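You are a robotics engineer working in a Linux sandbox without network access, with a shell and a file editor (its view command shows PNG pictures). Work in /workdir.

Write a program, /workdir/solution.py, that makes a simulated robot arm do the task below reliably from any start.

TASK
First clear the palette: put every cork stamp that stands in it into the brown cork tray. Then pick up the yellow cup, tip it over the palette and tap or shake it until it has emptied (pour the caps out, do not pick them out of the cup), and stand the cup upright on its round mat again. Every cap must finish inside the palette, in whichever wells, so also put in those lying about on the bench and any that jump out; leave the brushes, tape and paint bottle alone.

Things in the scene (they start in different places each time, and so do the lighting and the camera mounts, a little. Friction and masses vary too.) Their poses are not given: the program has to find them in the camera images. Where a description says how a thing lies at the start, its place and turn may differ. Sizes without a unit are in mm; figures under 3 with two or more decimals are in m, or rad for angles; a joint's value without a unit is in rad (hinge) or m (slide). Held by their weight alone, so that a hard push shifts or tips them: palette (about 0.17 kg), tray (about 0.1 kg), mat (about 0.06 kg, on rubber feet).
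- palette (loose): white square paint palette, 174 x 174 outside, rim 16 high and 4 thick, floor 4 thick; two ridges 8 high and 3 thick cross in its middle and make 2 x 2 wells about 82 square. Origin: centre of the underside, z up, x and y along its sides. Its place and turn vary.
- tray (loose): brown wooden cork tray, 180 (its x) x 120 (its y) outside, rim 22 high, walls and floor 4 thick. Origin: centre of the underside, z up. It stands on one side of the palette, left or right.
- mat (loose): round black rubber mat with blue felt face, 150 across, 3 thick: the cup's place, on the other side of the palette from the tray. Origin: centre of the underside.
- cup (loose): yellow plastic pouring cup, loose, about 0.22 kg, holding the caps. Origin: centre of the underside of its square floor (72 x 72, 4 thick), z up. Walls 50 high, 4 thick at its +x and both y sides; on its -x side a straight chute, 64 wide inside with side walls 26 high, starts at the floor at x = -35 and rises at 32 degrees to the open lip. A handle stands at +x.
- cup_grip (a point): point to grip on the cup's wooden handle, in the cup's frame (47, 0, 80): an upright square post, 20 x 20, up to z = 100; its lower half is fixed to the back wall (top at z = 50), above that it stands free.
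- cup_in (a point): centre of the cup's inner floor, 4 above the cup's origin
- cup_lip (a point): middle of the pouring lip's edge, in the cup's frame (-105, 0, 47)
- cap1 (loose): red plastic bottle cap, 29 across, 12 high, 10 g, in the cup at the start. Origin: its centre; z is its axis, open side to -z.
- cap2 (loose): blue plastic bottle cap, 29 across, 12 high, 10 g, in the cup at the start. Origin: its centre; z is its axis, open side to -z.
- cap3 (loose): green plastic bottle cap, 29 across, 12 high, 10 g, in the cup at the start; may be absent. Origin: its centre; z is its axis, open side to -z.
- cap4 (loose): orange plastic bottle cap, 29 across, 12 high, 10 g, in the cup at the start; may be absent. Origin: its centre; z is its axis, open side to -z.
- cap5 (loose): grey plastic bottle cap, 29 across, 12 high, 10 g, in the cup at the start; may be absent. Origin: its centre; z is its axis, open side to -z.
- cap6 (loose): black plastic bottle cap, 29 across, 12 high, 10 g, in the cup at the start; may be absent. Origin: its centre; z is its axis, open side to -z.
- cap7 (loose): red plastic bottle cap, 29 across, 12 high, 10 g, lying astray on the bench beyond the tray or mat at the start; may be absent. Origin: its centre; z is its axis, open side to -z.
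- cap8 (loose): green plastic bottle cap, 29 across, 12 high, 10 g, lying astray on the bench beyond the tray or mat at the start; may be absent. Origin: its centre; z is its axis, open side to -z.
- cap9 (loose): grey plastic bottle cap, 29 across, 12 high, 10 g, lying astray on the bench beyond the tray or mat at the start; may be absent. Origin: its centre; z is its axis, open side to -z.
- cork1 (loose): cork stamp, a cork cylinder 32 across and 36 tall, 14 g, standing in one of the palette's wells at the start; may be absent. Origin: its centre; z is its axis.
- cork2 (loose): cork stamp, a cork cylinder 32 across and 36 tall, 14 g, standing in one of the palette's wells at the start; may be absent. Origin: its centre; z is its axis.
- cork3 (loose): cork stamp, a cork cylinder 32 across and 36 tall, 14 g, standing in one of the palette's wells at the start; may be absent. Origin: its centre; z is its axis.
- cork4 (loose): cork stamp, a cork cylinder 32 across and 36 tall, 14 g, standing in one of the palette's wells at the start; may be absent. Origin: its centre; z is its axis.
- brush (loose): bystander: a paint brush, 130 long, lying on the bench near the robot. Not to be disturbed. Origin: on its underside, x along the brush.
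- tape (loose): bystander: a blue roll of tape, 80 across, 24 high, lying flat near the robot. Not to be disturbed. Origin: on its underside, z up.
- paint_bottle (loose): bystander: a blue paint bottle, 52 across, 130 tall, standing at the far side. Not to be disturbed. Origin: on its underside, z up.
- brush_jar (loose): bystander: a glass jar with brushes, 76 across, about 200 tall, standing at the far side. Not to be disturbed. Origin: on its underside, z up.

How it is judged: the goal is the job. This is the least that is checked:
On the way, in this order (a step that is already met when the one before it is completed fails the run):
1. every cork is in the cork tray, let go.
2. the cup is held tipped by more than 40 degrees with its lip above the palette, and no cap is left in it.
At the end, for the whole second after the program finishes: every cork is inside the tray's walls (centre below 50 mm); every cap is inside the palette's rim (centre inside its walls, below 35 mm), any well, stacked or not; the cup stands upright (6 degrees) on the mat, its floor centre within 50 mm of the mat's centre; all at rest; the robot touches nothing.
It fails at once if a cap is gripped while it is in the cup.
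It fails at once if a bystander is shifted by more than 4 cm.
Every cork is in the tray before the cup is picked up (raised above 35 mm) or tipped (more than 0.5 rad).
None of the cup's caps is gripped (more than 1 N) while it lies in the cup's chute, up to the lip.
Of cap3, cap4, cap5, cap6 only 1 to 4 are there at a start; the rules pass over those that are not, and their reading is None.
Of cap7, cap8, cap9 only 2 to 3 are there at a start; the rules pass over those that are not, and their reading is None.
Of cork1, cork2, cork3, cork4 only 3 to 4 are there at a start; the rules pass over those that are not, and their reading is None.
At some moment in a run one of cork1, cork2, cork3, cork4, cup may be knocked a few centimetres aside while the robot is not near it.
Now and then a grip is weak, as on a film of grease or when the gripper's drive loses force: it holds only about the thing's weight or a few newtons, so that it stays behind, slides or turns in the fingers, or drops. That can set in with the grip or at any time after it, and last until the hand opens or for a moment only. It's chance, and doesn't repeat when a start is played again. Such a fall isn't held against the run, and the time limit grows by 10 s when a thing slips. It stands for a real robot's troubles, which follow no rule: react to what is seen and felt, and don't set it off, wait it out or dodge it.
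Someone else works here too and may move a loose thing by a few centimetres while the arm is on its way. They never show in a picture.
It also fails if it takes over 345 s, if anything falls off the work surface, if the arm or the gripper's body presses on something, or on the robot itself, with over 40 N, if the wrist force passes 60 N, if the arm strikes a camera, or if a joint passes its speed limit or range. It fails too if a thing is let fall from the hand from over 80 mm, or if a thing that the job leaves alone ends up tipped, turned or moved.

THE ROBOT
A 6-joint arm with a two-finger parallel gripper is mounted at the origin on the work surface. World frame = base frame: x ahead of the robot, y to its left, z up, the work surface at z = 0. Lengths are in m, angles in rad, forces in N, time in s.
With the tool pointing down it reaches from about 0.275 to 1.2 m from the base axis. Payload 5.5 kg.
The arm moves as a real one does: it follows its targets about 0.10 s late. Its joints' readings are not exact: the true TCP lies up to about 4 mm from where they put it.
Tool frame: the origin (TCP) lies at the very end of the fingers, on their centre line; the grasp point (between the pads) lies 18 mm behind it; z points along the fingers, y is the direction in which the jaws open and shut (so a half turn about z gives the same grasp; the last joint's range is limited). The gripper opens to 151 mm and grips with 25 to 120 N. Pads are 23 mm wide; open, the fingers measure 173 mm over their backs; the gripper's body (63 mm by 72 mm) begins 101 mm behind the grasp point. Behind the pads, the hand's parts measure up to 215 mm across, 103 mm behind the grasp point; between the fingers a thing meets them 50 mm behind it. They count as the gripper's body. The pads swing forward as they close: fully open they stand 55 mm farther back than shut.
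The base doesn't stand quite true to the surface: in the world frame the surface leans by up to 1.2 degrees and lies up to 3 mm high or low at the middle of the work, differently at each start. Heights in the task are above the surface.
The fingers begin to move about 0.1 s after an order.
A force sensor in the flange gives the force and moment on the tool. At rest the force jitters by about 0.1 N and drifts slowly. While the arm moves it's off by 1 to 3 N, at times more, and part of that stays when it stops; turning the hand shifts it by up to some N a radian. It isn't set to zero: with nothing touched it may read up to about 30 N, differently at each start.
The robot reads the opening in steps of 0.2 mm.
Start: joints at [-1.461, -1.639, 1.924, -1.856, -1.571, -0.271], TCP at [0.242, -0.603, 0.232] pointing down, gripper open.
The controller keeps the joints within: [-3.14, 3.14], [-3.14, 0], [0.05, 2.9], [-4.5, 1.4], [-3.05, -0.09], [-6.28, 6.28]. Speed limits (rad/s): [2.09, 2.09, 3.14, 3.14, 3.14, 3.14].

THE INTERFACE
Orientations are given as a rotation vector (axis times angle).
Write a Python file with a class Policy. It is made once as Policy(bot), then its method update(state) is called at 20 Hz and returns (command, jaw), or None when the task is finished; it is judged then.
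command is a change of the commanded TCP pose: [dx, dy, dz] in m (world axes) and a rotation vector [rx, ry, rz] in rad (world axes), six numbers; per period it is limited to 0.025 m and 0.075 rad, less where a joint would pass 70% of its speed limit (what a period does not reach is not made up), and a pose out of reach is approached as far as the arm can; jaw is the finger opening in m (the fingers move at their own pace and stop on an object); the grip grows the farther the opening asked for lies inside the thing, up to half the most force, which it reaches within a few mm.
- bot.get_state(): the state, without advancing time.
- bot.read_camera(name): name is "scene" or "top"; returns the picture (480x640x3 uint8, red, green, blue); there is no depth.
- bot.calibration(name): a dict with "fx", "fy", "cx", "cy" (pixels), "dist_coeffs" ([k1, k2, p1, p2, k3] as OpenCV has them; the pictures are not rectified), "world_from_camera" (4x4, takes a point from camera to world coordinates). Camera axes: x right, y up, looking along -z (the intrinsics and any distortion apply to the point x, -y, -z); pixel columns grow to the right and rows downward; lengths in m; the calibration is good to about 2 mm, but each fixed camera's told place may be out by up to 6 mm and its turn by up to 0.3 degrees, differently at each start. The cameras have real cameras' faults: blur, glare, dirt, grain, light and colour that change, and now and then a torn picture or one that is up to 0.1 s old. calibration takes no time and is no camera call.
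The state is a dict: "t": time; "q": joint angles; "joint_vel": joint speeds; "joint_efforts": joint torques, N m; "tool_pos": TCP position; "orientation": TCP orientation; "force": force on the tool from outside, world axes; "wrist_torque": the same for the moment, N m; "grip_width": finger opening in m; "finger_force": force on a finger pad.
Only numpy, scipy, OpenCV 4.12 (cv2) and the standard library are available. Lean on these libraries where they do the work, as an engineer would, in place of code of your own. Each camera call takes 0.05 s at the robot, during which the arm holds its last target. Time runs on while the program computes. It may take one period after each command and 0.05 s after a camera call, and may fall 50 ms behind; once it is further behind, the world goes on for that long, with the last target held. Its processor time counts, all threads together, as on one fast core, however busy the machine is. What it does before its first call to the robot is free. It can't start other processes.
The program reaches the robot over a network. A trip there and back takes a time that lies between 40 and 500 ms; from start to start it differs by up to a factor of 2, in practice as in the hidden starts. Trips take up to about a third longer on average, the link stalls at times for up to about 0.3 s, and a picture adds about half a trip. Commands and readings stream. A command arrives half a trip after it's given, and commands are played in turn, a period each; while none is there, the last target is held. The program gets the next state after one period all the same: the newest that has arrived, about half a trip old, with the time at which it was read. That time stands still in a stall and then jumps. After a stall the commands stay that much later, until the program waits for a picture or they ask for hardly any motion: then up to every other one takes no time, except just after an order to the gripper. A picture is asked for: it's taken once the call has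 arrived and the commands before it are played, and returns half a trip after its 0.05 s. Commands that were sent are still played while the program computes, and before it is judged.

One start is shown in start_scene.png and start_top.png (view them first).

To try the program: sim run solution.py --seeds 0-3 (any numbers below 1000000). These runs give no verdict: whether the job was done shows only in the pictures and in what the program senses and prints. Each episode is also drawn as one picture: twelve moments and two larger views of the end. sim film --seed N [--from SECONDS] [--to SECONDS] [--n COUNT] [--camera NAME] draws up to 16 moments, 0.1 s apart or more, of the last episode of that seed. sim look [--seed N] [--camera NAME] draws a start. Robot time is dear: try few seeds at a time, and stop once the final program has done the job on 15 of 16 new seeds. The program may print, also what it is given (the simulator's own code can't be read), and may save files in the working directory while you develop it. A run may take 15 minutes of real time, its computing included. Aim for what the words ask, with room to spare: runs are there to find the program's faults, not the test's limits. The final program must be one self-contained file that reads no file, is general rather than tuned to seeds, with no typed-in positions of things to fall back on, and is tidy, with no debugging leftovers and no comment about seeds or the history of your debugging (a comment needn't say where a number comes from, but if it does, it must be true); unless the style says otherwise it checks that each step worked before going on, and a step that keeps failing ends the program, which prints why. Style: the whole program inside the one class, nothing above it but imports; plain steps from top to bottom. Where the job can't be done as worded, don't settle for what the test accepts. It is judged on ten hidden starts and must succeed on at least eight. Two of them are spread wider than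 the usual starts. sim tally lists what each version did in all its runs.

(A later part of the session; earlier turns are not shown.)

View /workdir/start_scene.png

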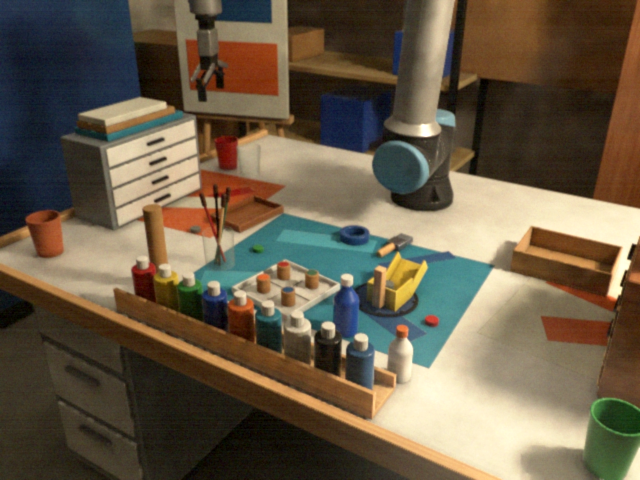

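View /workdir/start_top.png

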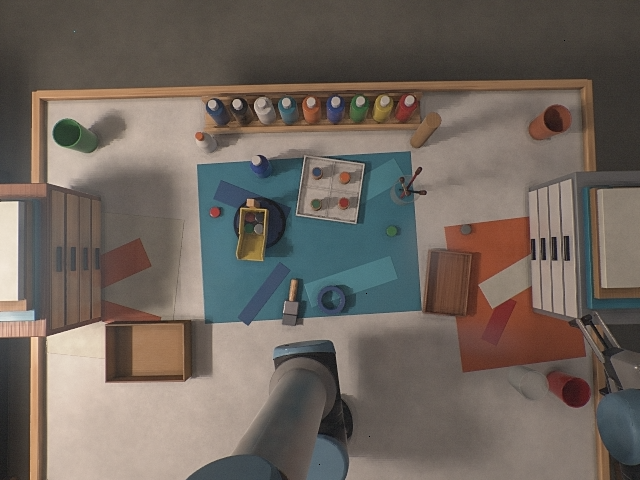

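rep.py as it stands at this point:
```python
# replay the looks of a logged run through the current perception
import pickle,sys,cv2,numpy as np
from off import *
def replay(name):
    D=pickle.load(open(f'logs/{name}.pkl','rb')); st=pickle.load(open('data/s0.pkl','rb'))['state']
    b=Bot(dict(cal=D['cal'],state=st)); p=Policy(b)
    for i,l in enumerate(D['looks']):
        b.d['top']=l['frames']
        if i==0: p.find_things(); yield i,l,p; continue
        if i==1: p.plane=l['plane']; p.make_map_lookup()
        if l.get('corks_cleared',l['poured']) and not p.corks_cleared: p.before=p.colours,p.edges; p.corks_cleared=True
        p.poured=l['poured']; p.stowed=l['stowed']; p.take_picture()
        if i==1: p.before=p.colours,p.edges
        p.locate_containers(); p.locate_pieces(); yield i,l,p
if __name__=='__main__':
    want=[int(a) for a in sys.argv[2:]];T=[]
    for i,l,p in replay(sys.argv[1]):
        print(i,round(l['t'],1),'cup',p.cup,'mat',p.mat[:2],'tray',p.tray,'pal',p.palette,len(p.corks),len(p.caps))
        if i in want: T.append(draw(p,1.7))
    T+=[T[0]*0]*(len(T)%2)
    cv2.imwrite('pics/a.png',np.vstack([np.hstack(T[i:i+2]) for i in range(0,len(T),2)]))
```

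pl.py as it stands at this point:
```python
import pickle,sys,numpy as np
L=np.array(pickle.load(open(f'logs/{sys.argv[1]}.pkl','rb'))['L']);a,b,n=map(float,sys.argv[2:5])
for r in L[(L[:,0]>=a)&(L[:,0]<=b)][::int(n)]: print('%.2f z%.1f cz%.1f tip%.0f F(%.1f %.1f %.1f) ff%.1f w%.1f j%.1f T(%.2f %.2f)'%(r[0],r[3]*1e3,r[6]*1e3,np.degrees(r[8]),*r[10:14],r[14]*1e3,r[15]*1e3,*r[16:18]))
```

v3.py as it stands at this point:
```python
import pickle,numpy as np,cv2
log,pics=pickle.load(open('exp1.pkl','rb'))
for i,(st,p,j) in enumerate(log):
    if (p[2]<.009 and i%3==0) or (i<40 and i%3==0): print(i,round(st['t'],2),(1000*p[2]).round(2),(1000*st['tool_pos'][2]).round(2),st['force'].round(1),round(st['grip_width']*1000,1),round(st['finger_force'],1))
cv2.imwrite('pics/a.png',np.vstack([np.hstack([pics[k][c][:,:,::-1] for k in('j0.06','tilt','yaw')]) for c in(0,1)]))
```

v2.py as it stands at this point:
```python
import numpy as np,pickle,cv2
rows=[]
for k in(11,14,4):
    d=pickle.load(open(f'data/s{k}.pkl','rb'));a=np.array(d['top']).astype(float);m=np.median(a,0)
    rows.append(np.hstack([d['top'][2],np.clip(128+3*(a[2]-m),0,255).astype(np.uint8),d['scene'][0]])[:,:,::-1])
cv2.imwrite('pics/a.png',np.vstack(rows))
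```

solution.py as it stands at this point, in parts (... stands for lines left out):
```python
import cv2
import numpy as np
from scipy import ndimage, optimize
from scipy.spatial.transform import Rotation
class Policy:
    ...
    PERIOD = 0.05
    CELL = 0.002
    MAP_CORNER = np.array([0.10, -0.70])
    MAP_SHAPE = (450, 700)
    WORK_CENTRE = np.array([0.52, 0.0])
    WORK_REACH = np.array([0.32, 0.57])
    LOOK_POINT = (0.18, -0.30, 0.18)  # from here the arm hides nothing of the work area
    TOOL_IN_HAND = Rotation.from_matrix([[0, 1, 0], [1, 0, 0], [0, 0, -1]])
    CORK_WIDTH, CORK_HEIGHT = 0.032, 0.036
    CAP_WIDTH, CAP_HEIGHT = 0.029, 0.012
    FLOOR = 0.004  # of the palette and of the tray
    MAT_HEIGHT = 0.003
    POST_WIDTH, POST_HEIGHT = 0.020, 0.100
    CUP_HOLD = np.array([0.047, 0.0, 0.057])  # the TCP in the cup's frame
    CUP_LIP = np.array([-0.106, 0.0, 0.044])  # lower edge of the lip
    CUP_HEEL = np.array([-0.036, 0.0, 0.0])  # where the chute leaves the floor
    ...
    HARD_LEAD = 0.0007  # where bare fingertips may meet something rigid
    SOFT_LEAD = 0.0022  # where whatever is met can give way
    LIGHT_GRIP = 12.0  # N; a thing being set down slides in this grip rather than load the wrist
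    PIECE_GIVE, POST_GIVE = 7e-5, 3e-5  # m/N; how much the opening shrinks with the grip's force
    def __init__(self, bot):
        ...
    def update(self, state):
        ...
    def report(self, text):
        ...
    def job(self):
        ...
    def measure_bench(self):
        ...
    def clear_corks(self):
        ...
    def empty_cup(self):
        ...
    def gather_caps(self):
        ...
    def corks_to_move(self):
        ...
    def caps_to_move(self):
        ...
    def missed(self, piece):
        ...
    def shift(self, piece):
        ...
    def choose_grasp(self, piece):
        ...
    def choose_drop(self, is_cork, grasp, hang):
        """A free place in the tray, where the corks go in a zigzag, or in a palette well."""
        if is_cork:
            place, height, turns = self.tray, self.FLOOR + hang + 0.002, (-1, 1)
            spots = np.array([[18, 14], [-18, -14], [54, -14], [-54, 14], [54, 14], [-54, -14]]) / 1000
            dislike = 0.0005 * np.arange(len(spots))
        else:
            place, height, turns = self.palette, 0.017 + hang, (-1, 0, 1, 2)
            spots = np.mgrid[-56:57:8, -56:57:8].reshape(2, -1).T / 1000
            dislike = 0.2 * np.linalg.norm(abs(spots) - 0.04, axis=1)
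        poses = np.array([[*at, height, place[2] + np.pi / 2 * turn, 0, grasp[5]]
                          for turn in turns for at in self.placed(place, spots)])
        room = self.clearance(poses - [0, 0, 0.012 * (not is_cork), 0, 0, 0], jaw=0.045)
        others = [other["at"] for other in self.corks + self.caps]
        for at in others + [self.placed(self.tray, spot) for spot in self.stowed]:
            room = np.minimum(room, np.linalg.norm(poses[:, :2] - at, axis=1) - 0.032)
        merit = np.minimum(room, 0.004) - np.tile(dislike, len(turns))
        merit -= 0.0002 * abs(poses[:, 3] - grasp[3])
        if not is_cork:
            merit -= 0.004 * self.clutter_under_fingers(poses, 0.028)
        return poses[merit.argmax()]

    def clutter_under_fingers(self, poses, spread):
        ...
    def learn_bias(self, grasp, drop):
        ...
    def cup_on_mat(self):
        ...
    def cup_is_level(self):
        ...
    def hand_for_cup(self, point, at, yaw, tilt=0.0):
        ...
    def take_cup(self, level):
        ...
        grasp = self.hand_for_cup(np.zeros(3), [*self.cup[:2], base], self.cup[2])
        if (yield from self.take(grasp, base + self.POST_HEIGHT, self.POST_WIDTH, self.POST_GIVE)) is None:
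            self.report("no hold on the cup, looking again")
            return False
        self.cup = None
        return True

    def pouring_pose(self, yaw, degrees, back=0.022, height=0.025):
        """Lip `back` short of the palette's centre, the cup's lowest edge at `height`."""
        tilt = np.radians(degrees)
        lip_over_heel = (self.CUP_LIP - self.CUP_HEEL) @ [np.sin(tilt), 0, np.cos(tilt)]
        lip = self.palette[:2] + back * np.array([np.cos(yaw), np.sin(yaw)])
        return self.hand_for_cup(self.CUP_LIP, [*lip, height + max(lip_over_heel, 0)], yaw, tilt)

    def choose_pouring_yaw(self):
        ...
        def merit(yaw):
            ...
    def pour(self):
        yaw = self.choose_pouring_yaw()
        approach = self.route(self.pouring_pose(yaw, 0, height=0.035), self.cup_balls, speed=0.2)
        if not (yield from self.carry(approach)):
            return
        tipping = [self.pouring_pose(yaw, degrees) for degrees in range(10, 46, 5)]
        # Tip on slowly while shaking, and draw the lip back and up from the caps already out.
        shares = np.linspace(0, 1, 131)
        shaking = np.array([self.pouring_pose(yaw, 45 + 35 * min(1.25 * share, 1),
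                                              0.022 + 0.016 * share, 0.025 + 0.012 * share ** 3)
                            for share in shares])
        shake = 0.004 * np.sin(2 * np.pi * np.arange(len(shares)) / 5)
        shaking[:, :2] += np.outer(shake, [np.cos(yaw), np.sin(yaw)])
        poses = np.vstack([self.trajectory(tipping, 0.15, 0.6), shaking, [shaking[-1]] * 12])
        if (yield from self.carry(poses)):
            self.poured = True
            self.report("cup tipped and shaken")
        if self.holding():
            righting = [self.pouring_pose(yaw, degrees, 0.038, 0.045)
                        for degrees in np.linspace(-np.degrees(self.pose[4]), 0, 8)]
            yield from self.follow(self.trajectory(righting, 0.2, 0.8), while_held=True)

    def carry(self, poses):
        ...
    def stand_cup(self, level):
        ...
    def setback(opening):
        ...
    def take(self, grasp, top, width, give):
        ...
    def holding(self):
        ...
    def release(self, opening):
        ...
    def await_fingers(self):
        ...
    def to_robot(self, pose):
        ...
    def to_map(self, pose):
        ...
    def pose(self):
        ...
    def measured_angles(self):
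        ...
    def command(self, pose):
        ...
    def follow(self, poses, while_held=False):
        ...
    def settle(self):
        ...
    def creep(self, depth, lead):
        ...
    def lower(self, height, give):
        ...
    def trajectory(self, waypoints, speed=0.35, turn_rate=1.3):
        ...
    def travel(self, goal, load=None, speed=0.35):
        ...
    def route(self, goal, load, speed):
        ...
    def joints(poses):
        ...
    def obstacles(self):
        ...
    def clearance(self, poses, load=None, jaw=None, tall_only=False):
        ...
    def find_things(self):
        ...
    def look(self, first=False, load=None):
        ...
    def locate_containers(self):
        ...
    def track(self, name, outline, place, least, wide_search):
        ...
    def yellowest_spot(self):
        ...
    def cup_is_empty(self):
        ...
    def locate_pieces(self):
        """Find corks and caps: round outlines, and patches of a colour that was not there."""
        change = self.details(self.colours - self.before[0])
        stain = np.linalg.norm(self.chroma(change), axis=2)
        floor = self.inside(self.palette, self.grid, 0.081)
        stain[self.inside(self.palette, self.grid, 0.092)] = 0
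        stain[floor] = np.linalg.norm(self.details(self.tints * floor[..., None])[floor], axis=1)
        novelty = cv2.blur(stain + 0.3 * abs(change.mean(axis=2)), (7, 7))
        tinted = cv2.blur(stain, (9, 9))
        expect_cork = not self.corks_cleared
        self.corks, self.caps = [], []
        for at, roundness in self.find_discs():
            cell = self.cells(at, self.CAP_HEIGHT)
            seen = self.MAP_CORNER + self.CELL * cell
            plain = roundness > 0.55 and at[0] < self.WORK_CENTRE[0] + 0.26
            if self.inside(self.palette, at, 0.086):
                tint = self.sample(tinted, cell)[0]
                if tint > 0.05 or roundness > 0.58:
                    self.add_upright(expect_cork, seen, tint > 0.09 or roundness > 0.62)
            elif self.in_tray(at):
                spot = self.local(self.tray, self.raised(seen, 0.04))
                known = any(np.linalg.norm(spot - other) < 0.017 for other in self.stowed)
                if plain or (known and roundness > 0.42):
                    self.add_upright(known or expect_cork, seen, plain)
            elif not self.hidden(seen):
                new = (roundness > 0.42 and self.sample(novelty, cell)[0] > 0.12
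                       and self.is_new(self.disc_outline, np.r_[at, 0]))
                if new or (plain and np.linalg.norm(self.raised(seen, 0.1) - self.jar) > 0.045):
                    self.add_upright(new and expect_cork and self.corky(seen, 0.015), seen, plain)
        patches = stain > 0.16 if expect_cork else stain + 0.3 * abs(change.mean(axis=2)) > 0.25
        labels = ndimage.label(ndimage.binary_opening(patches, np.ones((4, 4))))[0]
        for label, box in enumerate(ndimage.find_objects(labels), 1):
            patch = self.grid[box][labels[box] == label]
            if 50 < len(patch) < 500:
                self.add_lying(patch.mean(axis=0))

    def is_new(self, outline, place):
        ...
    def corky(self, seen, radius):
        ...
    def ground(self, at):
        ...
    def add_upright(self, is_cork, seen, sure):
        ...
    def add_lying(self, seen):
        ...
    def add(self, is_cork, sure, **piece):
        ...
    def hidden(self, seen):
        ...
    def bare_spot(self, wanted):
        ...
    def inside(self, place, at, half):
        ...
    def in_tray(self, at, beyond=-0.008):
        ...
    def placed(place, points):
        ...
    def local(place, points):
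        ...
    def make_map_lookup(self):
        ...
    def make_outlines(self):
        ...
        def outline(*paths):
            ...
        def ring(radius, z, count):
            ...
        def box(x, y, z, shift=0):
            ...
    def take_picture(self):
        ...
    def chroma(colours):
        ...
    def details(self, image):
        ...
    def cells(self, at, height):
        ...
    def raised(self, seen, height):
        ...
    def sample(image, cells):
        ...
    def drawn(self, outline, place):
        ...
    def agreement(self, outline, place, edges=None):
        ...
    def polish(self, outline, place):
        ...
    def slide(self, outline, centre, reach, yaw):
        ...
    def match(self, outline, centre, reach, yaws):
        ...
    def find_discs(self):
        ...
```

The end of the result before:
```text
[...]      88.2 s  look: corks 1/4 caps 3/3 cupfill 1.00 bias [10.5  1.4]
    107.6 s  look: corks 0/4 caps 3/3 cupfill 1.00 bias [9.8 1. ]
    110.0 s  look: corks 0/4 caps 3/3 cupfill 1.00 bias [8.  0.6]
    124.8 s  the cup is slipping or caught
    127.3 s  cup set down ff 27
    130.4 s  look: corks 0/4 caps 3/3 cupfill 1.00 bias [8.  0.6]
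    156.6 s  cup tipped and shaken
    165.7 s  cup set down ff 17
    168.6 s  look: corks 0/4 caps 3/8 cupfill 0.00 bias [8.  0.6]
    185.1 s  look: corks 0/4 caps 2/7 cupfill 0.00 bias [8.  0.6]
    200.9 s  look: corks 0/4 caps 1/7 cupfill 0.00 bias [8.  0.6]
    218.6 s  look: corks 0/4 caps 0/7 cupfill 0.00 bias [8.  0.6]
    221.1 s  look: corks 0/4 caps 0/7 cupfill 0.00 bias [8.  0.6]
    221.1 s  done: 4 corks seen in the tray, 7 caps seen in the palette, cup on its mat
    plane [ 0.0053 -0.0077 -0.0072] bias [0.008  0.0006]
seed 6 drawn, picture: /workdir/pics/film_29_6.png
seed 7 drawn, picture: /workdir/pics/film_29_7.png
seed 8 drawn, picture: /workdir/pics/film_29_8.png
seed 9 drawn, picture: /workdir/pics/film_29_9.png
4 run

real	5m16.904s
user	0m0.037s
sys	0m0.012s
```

```bash
cd /workdir; python3 - <<'E'
from rep import *
T=[]
for n,want in(('421334',(7,8,9,10)),('476496',(6,7,8,10)),('463020',(1,2,8,12))):
    for i,l,p in replay(n):
        if i in want:
            v=draw(p,1.6); h,w=v.shape[:2]; v=v[40:480,130:760].copy(); cv2.putText(v,'%s %d'%(n,l['t']),(5,20),0,.7,(0,0,255),2);T.append(v)
cv2.imwrite('pics/a.png',np.vstack([np.hstack(T[i:i+4]) for i in range(0,len(T),4)]))
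E
python3 pl.py 421334 158 166 5;  python3 pl.py 463020 123.5 128 4
```

View /workdir/pics/a.png

```text
158.00 z4.7 cz2.6 tip0 F(0.7 -11.9 1.3) ff0.0 w57.9 j58.0 T(-0.25 -0.02)
158.25 z3.2 cz2.2 tip0 F(0.3 -11.4 1.0) ff0.0 w57.9 j58.0 T(-0.25 0.00)
158.51 z2.5 cz1.7 tip0 F(0.4 -11.5 1.5) ff0.0 w57.9 j58.0 T(-0.25 -0.02)
158.76 z1.7 cz1.7 tip0 F(0.5 -11.5 1.4) ff0.0 w57.9 j18.0 T(-0.25 -0.01)
159.01 z1.7 cz1.7 tip0 F(0.2 -11.7 1.1) ff0.0 w57.9 j18.0 T(-0.26 -0.00)
159.24 z1.7 cz1.7 tip0 F(0.5 -11.7 1.4) ff0.0 w31.7 j18.0 T(-0.28 -0.05)
159.49 z2.4 cz1.7 tip0 F(-0.1 -11.5 9.4) ff61.5 w23.8 j18.0 T(-0.04 0.23)
159.75 z2.4 cz19.0 tip0 F(-0.0 -11.3 9.5) ff61.5 w23.8 j18.0 T(-0.03 0.22)
160.00 z4.2 cz40.3 tip0 F(0.3 -11.9 -0.3) ff61.1 w23.8 j18.0 T(-0.24 -0.02)
160.24 z29.3 cz40.7 tip0 F(0.4 -13.7 1.1) ff61.1 w23.8 j18.0 T(-0.52 -0.06)
160.50 z40.7 cz40.7 tip0 F(-0.4 -12.4 0.8) ff61.1 w23.8 j18.0 T(-0.29 -0.01)
160.75 z40.7 cz40.7 tip0 F(0.6 -12.5 1.2) ff61.1 w23.8 j18.0 T(-0.26 -0.01)
161.01 z40.7 cz40.7 tip0 F(0.2 -13.1 1.8) ff61.1 w23.8 j18.0 T(-0.28 -0.01)
161.26 z40.7 cz40.7 tip0 F(0.3 -11.9 0.6) ff61.1 w23.8 j18.0 T(-0.28 -0.00)
161.48 z40.7 cz40.7 tip0 F(0.7 -11.6 0.9) ff61.1 w23.8 j18.0 T(-0.25 -0.01)
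161.75 z40.7 cz39.9 tip0 F(1.0 -13.2 0.5) ff6.7 w28.2 j18.0 T(-0.27 -0.01)
161.98 z40.7 cz31.3 tip0 F(1.3 -12.6 0.6) ff62.9 w22.6 j18.0 T(-0.27 -0.02)
162.26 z36.5 cz30.7 tip0 F(0.4 -10.7 2.0) ff62.9 w22.6 j26.0 T(0.06 0.05)
162.51 z30.7 cz28.8 tip0 F(0.1 -12.2 0.9) ff62.9 w22.6 j26.0 T(-0.27 0.00)
162.75 z30.7 cz28.5 tip0 F(0.3 -12.3 1.2) ff24.6 w26.2 j26.0 T(-0.27 0.00)
163.00 z28.6 cz26.6 tip0 F(0.6 -11.9 1.2) ff24.6 w26.2 j26.0 T(-0.27 0.00)
163.24 z28.4 cz26.2 tip0 F(0.5 -12.2 1.4) ff24.6 w26.2 j26.0 T(-0.26 -0.01)
163.46 z26.5 cz24.3 tip0 F(0.4 -12.6 1.1) ff24.6 w26.2 j26.0 T(-0.26 0.00)
163.74 z25.8 cz23.9 tip0 F(0.1 -12.1 1.6) ff24.6 w26.2 j26.0 T(-0.26 0.00)
163.98 z24.2 cz22.1 tip0 F(-0.1 -12.6 1.1) ff24.6 w26.2 j26.0 T(-0.26 0.01)
164.26 z22.9 cz21.1 tip0 F(0.4 -12.4 1.2) ff24.6 w26.2 j26.0 T(-0.28 -0.01)
164.49 z22.0 cz22.1 tip0 F(-0.4 -12.4 6.3) ff25.1 w26.2 j26.0 T(-0.42 0.37)
164.75 z21.4 cz37.3 tip0 F(-1.7 -14.4 19.3) ff26.4 w26.2 j17.1 T(-0.92 1.01)
164.99 z24.2 cz49.9 tip0 F(0.2 -12.6 -0.4) ff62.1 w22.6 j17.1 T(-0.27 -0.01)
165.23 z43.1 cz70.1 tip0 F(2.6 -10.8 1.6) ff62.0 w22.6 j17.1 T(0.04 -0.27)
165.51 z56.3 cz95.9 tip0 F(-1.0 -12.8 0.2) ff62.0 w22.6 j17.1 T(-0.27 0.01)
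165.75 z79.6 cz121.9 tip0 F(0.2 -12.0 0.5) ff62.0 w22.6 j17.1 T(-0.27 -0.01)
123.51 z62.2 cz60.2 tip-0 F(-10.1 -2.1 -9.6) ff0.0 w56.0 j56.0 T(0.13 -0.21)
123.69 z61.3 cz60.0 tip-0 F(-10.0 -2.1 -9.7) ff0.0 w56.0 j56.0 T(0.13 -0.21)
123.89 z60.4 cz60.0 tip-0 F(-10.0 -2.8 -9.9) ff0.0 w56.0 j56.0 T(0.13 -0.22)
124.12 z60.0 cz60.0 tip-0 F(-10.0 -2.4 -9.7) ff0.0 w56.0 j9.0 T(0.13 -0.21)
124.31 z60.0 cz60.0 tip-0 F(-9.9 -2.5 -9.6) ff0.0 w56.0 j9.0 T(0.13 -0.22)
124.52 z60.0 cz60.0 tip-0 F(-10.1 -2.5 -9.8) ff0.0 w25.7 j9.0 T(0.14 -0.21)
124.71 z60.6 cz60.0 tip-0 F(-9.7 -0.5 -0.2) ff59.1 w18.2 j9.0 T(0.94 0.13)
124.90 z60.1 cz62.8 tip0 F(-11.1 -2.7 -8.6) ff12.9 w19.6 j9.0 T(0.05 0.32)
125.09 z60.1 cz78.4 tip0 F(-10.9 -2.6 -8.5) ff12.6 w19.6 j9.0 T(0.07 0.29)
125.30 z62.7 cz89.0 tip0 F(-10.9 -2.0 -11.8) ff12.6 w19.6 j9.0 T(0.16 0.13)
125.50 z77.1 cz80.8 tip0 F(-8.4 -2.3 -14.2) ff64.0 w17.3 j9.0 T(0.31 -0.89)
125.69 z88.4 cz80.0 tip0 F(-10.3 -1.8 -10.6) ff63.9 w17.3 j18.8 T(-0.01 -0.35)
125.92 z80.8 cz80.0 tip0 F(-9.8 -2.5 -13.2) ff63.9 w17.3 j18.8 T(-0.03 -0.32)
126.11 z79.8 cz77.6 tip0 F(-9.2 -2.1 -12.3) ff26.4 w18.9 j18.8 T(0.02 -0.35)
126.31 z79.7 cz77.6 tip0 F(-9.4 -2.2 -11.6) ff26.5 w18.9 j18.8 T(0.07 -0.32)
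126.51 z77.4 cz75.4 tip0 F(-10.3 -2.5 -12.8) ff26.4 w18.9 j18.8 T(0.02 -0.36)
126.71 z77.3 cz75.1 tip0 F(-9.6 -2.4 -12.2) ff26.4 w18.9 j18.8 T(0.03 -0.34)
126.90 z75.4 cz73.8 tip0 F(-9.8 -2.2 -12.8) ff26.4 w18.9 j18.8 T(0.04 -0.36)
127.08 z74.9 cz72.7 tip0 F(-10.0 -2.1 -11.8) ff26.5 w18.9 j18.8 T(0.12 -0.35)
127.31 z74.1 cz74.5 tip0 F(-6.2 0.2 -2.6) ff27.4 w18.9 j18.8 T(1.07 -1.00)
127.48 z73.7 cz74.5 tip0 F(-7.8 4.5 8.3) ff28.3 w18.9 j56.0 T(2.98 0.06)
127.67 z74.1 cz74.5 tip0 F(-9.1 0.2 -5.1) ff26.9 w18.9 j56.0 T(1.15 0.08)
127.91 z74.5 cz74.5 tip0 F(-9.7 -2.3 -9.2) ff0.0 w48.0 j56.0 T(0.10 -0.22)
```

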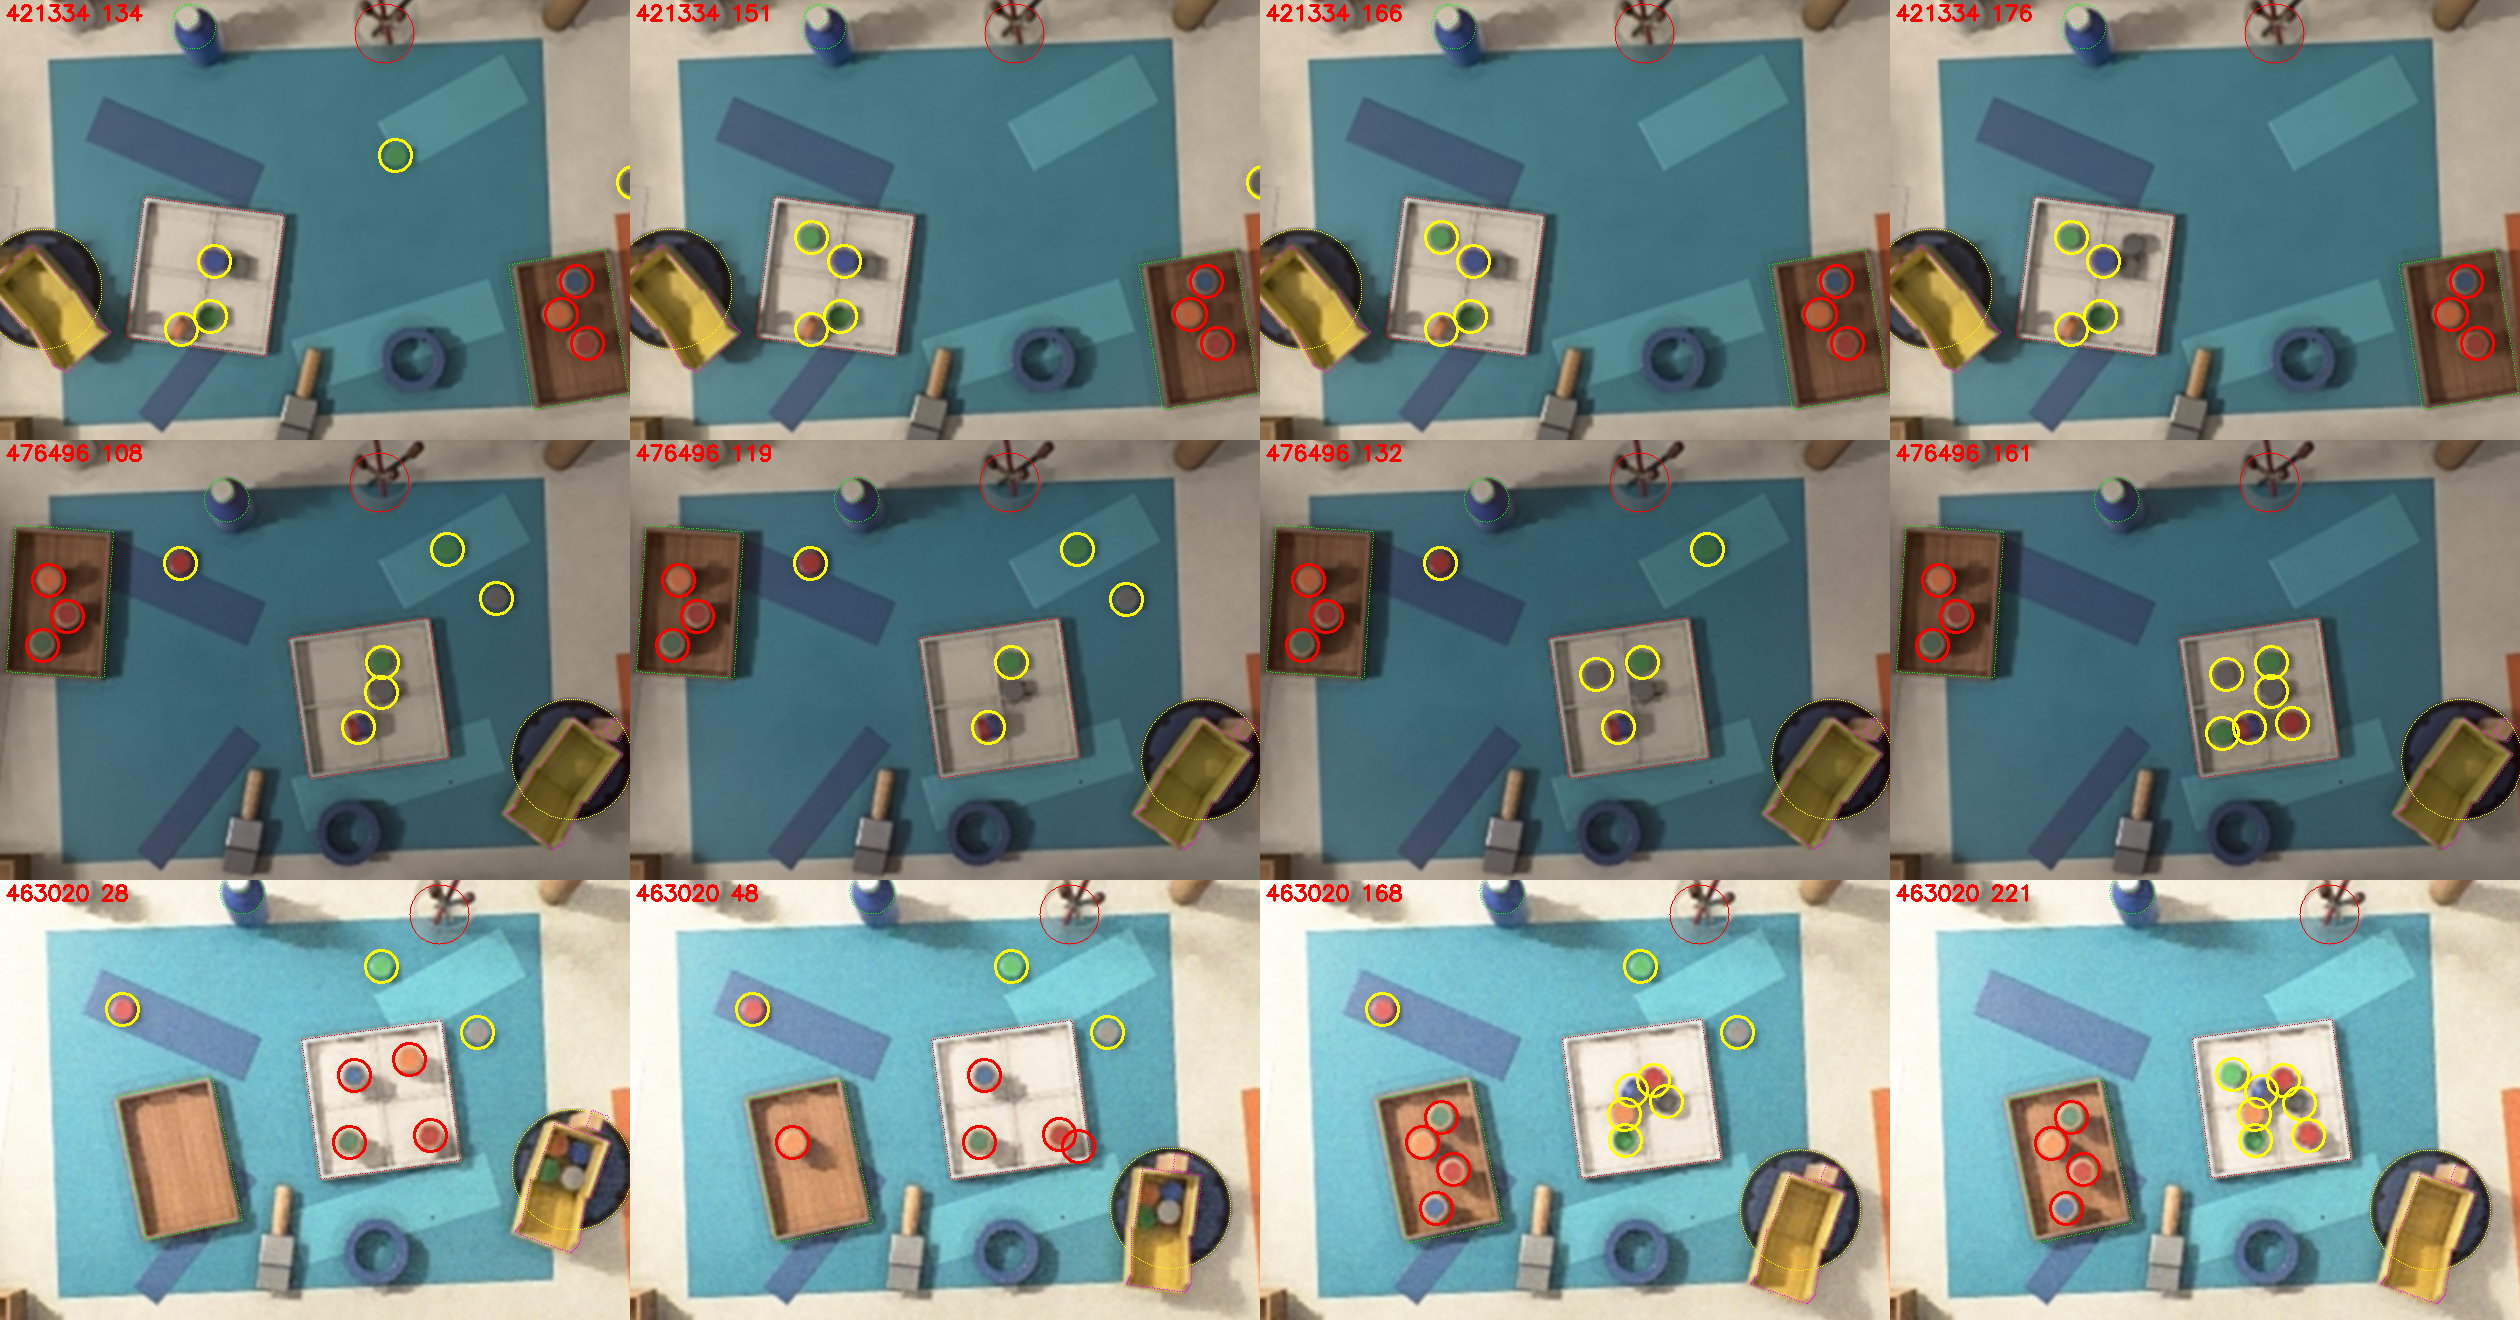

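```bash
cd /workdir; python3 - <<'E'
s=open('solution.py').read()
def R(a,b):
    global s
    assert s.count(a)==1,a
    s=s.replace(a,b)
R("tinted = cv2.blur(stain, (9, 9))","tinted = cv2.blur(stain * floor, (9, 9))")
R("""                if tint > 0.05 or roundness > 0.58:
                    self.add_upright(expect_cork, seen, tint > 0.09 or roundness > 0.62)""",
"""                on_rim = not self.inside(self.palette, at, 0.076)
                if (tint > 0.05 and not on_rim) or roundness > (0.58 if expect_cork or on_rim else 0.45):
                    self.add_upright(expect_cork, seen, tint > 0.09 or roundness > 0.62)""")
R("back=0.022,","back=0.018,")
R("0.022 + 0.016 * share, 0.025 + 0.012 * share ** 3","0.018 + 0.027 * share, 0.025 + 0.010 * share ** 4")
R("degrees, 0.038, 0.045)","degrees, 0.045, 0.045)")
R("merit -= 0.004 * self.clutter_under_fingers(poses, 0.028)","merit -= 0.004 * sum(self.clutter_under_fingers(poses, spread) for spread in (0.008, 0.028))")
open('solution.py','w').write(s)
import pickle
K={k:'%d'%(abs(pickle.load(open(f'data/s{k}.pkl','rb'))['cal']['top']['world_from_camera'][0,3])*1e6) for k in range(16)}
open('inject.py','w').write('''
_F={%r:(60,.03),%r:(25,.03),%r:(76,.03),%r:(62,.0199)}
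_Q=Policy
class Policy(_Q):
    hit=0
    def update(s,st):
        r=super().update(st); deg,jaw=_F[s.name[14:-4]]
        if s.hit==0 and -np.degrees(s.pose[4])>deg: s.hit=1; s.report('INJECT')
        if s.hit==1 and s.jaw>.03: s.hit=2
        if r is not None and s.hit==1: return r[0],(jaw if jaw<.02 or s.__dict__.setdefault('t0',st['t'])>st['t']-.5 else r[1])
        return r
'''%(K[10],K[11],K[12],K[13]))
E
cat solution.py tail.py inject.py > dev_drop.py; sim run dev_drop.py --seeds 10-13 | grep -v "delivered" | awk '!/take at/ || / 0\.0[67]/'
```

```text
seed 10: ran (310.64 s, 7.12 s of it while the program computed)
  peaks (forces smoothed over 0.04 s; joint_speed as a share of its limit): {'wrist_N': 24.15, 'joint_speed': 0.57}; upsets: ['cork3 knocked at 14.0 s']
  printed:
    /workdir/logs/489739.pkl
      0.1 s  look: corks 4/4 caps 2/2 cupfill 1.00 bias [0. 0.]
     28.1 s  look: corks 4/4 caps 2/2 cupfill 1.00 bias [0. 0.]
     39.0 s  cork slipped out
     41.7 s  look: corks 4/4 caps 2/2 cupfill 1.00 bias [0. 0.]
     60.3 s  look: corks 3/4 caps 2/2 cupfill 1.00 bias [0. 0.]
     78.6 s  look: corks 2/4 caps 2/2 cupfill 1.00 bias [-1.1 -2. ]
     97.4 s  look: corks 1/4 caps 2/2 cupfill 1.00 bias [-0.4 -2.4]
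    112.6 s  something is in the way, looking again
    114.4 s  look: corks 0/3 caps 2/2 cupfill 1.00 bias [ 0.2 -2.5]
    124.7 s  look: corks 0/4 caps 2/2 cupfill 1.00 bias [ 0.2 -2.5]
    127.1 s  look: corks 0/4 caps 2/2 cupfill 1.00 bias [ 0.2 -2.5]
    142.3 s    take at [ 0.502  0.155  0.06  -0.533 -0.     0.   ] -> w 18.2 ff 59
    147.8 s  INJECT
    148.2 s  the cup is slipping or caught
    156.0 s  cup set down ff 13
    159.8 s  look: corks 0/4 caps 2/5 cupfill 0.00 bias [ 0.2 -2.5]
    175.1 s    take at [ 0.494  0.145  0.06  -0.538 -0.     0.   ] -> w 18.2 ff 59
    175.5 s  the cup is slipping or caught
    180.5 s  cup set down ff 14
    184.3 s  look: corks 0/4 caps 2/5 cupfill 0.00 bias [ 0.2 -2.5]
    199.7 s    take at [ 0.494  0.145  0.06  -0.536 -0.     0.   ] -> w 18.2 ff 59
    200.1 s  the cup is slipping or caught
    205.0 s  cup set down ff 13
    208.8 s  look: corks 0/4 caps 2/5 cupfill 0.00 bias [ 0.2 -2.5]
    224.2 s    take at [ 0.495  0.144  0.06  -0.536 -0.     0.   ] -> w 18.2 ff 59
    224.6 s  the cup is slipping or caught
    229.6 s  cup set down ff 14
    233.4 s  look: corks 0/4 caps 2/5 cupfill 0.00 bias [ 0.2 -2.5]
    249.0 s    take at [ 0.495  0.144  0.06  -0.536 -0.     0.   ] -> w 18.2 ff 59
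    249.4 s  the cup is slipping or caught
    254.4 s  cup set down ff 13
    258.2 s  look: corks 0/4 caps 2/5 cupfill 0.00 bias [ 0.2 -2.5]
    273.6 s    take at [ 0.496  0.143  0.06  -0.539 -0.     0.   ] -> w 18.2 ff 59
    274.1 s  the cup is slipping or caught
    279.1 s  cup set down ff 14
    282.9 s  look: corks 0/4 caps 2/5 cupfill 0.00 bias [ 0.2 -2.5]
    298.3 s    take at [ 0.497  0.143  0.06  -0.535 -0.     0.   ] -> w 18.2 ff 59
    298.7 s  the cup is slipping or caught
    303.6 s  cup set down ff 14
    307.4 s  look: corks 0/4 caps 2/5 cupfill 0.00 bias [ 0.2 -2.5]
    307.4 s  stopped: the cup will not empty or will not stand on its mat
    plane [ 0.0093 -0.0098  0.0071] bias [ 0.0002 -0.0025]
seed 11: ran (220.93 s, 5.42 s of it while the program computed)
  peaks (forces smoothed over 0.04 s; joint_speed as a share of its limit): {'wrist_N': 25.61, 'joint_speed': 0.52}; upsets: ['cork3 knocked at 20.1 s']
  printed:
    /workdir/logs/433259.pkl
      0.0 s  look: corks 5/5 caps 3/3 cupfill 1.00 bias [0. 0.]
     32.4 s  look: corks 3/3 caps 3/3 cupfill 1.00 bias [0. 0.]
     53.6 s  look: corks 2/3 caps 3/3 cupfill 1.00 bias [0. 0.]
     74.8 s  look: corks 1/3 caps 3/3 cupfill 1.00 bias [-5.9 -1.6]
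     96.0 s  look: corks 0/3 caps 3/3 cupfill 1.00 bias [-5.5 -2.6]
     98.5 s  look: corks 0/3 caps 3/3 cupfill 1.00 bias [-7.7 -2.4]
    114.2 s    take at [ 0.448 -0.302  0.06   0.191 -0.     0.   ] -> w 18.2 ff 59
    118.0 s  INJECT
    118.5 s  the cup is slipping or caught
    119.2 s  cup slipped out
    123.3 s  look: corks 0/3 caps 3/3 cupfill 1.00 bias [-7.7 -2.4]
    140.3 s    take at [ 0.626  0.181  0.06   1.421 -0.     0.   ] -> w 18.2 ff 59
    149.8 s  cup tipped and shaken
    159.6 s  cup set down ff 17
    162.7 s  look: corks 0/3 caps 3/5 cupfill 0.00 bias [-7.7 -2.4]
    180.0 s  look: corks 0/3 caps 2/5 cupfill 0.00 bias [-7.7 -2.4]
    197.3 s  look: corks 0/3 caps 1/5 cupfill 0.00 bias [-7.7 -2.4]
    214.9 s  look: corks 0/3 caps 0/5 cupfill 0.00 bias [-7.7 -2.4]
    217.6 s  look: corks 0/3 caps 0/5 cupfill 0.00 bias [-7.7 -2.4]
    217.6 s  done: 3 corks seen in the tray, 5 caps seen in the palette, cup on its mat
    plane [-0.0072  0.0121 -0.0066] bias [-0.0077 -0.0024]
seed 12: ran (250.89 s, 6.46 s of it while the program computed)
  peaks (forces smoothed over 0.04 s; joint_speed as a share of its limit): {'wrist_N': 59.51, 'joint_speed': 0.57}; upsets: ['cork2 knocked at 16.8 s']
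  printed:
    /workdir/logs/439403.pkl
      0.0 s  look: corks 4/4 caps 2/2 cupfill 1.00 bias [0. 0.]
     23.4 s  look: corks 4/4 caps 2/2 cupfill 1.00 bias [0. 0.]
     40.9 s  look: corks 3/4 caps 2/2 cupfill 1.00 bias [0. 0.]
     59.4 s  look: corks 2/4 caps 2/2 cupfill 1.00 bias [-3.6  2.1]
     77.6 s  look: corks 1/4 caps 2/2 cupfill 1.00 bias [-4.2  1.2]
     95.8 s  look: corks 0/4 caps 2/2 cupfill 1.00 bias [0.2 2.3]
     97.9 s  look: corks 0/4 caps 2/2 cupfill 1.00 bias [-0.6  1.8]
    111.9 s    take at [ 0.555  0.341  0.06   0.076 -0.     0.   ] -> w 18.0 ff 62
    112.0 s  the cup is slipping or caught
    115.9 s  cup set down ff 18
    120.2 s  look: corks 0/4 caps 2/2 cupfill 1.00 bias [-0.6  1.8]
    134.5 s    take at [ 0.563  0.345  0.06   0.109 -0.     0.   ] -> w 18.2 ff 59
    134.6 s  the cup is slipping or caught
    137.6 s  cup set down ff 68
    141.8 s  look: corks 0/4 caps 2/2 cupfill 1.00 bias [-0.6  1.8]
    156.3 s    take at [ 0.565  0.344  0.06   0.112 -0.     0.   ] -> w 18.2 ff 59
    164.3 s  INJECT
    164.7 s  the cup is slipping or caught
    172.2 s  cup set down ff 19
    176.6 s  look: corks 0/4 caps 2/7 cupfill 0.00 bias [-0.6  1.8]
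    191.0 s    take at [ 0.567  0.345  0.06   0.108 -0.     0.   ] -> w 18.2 ff 59
    201.4 s  cup tipped and shaken
    208.9 s  cup set down ff 14
    213.2 s  look: corks 0/4 caps 2/7 cupfill 0.00 bias [-0.6  1.8]
    229.4 s  look: corks 0/4 caps 1/7 cupfill 0.00 bias [-0.6  1.8]
    245.9 s  look: corks 0/4 caps 0/7 cupfill 0.00 bias [-0.6  1.8]
    248.0 s  look: corks 0/4 caps 0/7 cupfill 0.00 bias [-0.6  1.8]
    248.0 s  done: 4 corks seen in the tray, 7 caps seen in the palette, cup on its mat
    plane [-0.0062  0.0178 -0.0097] bias [-0.0006  0.0018]
seed 13: ran (231.77 s, 6.05 s of it while the program computed)
  peaks (forces smoothed over 0.04 s; joint_speed as a share of its limit): {'wrist_N': 26.7, 'joint_speed': 0.57}; upsets: ['tray was moved 32 mm at 4.3 s', 'cork1 knocked at 41.8 s']
  printed:
    /workdir/logs/484707.pkl
      0.1 s  look: corks 3/3 caps 3/3 cupfill 1.00 bias [0. 0.]
     23.9 s  look: corks 3/3 caps 3/3 cupfill 1.00 bias [0. 0.]
     40.3 s  look: corks 2/3 caps 3/3 cupfill 1.00 bias [0. 0.]
     57.5 s  look: corks 1/3 caps 3/3 cupfill 1.00 bias [ 2.8 -0.6]
     75.0 s  look: corks 0/3 caps 3/3 cupfill 1.00 bias [2.3 0.1]
     77.0 s  look: corks 0/3 caps 3/3 cupfill 1.00 bias [ 2.  -0.2]
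     90.2 s    take at [ 0.503  0.259  0.06   0.024 -0.     0.   ] -> w 18.2 ff 59
     90.6 s  the cup is slipping or caught
     94.8 s  cup set down ff 22
     98.8 s  look: corks 0/3 caps 3/3 cupfill 1.00 bias [ 2.  -0.2]
    112.2 s    take at [ 0.51   0.247  0.06   0.011 -0.     0.   ] -> w 18.2 ff 58
    112.5 s  the cup is slipping or caught
    116.6 s  cup set down ff 18
    120.6 s  look: corks 0/3 caps 3/3 cupfill 1.00 bias [ 2.  -0.2]
    133.9 s    take at [ 0.51   0.248  0.06  -0.001 -0.     0.   ] -> w 18.2 ff 58
    134.3 s  the cup is slipping or caught
    138.5 s  cup set down ff 18
    142.5 s  look: corks 0/3 caps 3/3 cupfill 1.00 bias [ 2.  -0.2]
    156.0 s    take at [ 0.511  0.25   0.06   0.042 -0.     0.   ] -> w 18.2 ff 59
    156.3 s  the cup is slipping or caught
    160.4 s  cup set down ff 14
    164.4 s  look: corks 0/3 caps 3/3 cupfill 1.00 bias [ 2.  -0.2]
    178.0 s    take at [ 0.514  0.248  0.06   0.03  -0.     0.   ] -> w 18.2 ff 59
    178.4 s  the cup is slipping or caught
    182.5 s  cup set down ff 18
    186.5 s  look: corks 0/3 caps 3/3 cupfill 1.00 bias [ 2.  -0.2]
    199.7 s    take at [ 0.516  0.248  0.06   0.027 -0.     0.   ] -> w 18.2 ff 58
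    199.8 s  the cup is slipping or caught
    203.9 s  cup set down ff 16
    208.0 s  look: corks 0/3 caps 3/3 cupfill 1.00 bias [ 2.  -0.2]
    221.4 s    take at [ 0.518  0.248  0.06  -0.003 -0.     0.   ] -> w 18.2 ff 58
    221.7 s  the cup is slipping or caught
    224.8 s  cup set down ff 15
    228.8 s  look: corks 0/3 caps 3/3 cupfill 1.00 bias [ 2.  -0.2]
    228.8 s  stopped: the cup will not empty or will not stand on its mat
    plane [ 0.0068 -0.0078  0.0052] bias [ 0.002  -0.0002]
seed 10 drawn, picture: /workdir/pics/film_33_10.png
seed 11 drawn, picture: /workdir/pics/film_33_11.png
seed 12 drawn, picture: /workdir/pics/film_33_12.png
seed 13 drawn, picture: /workdir/pics/film_33_13.png
4 run
```

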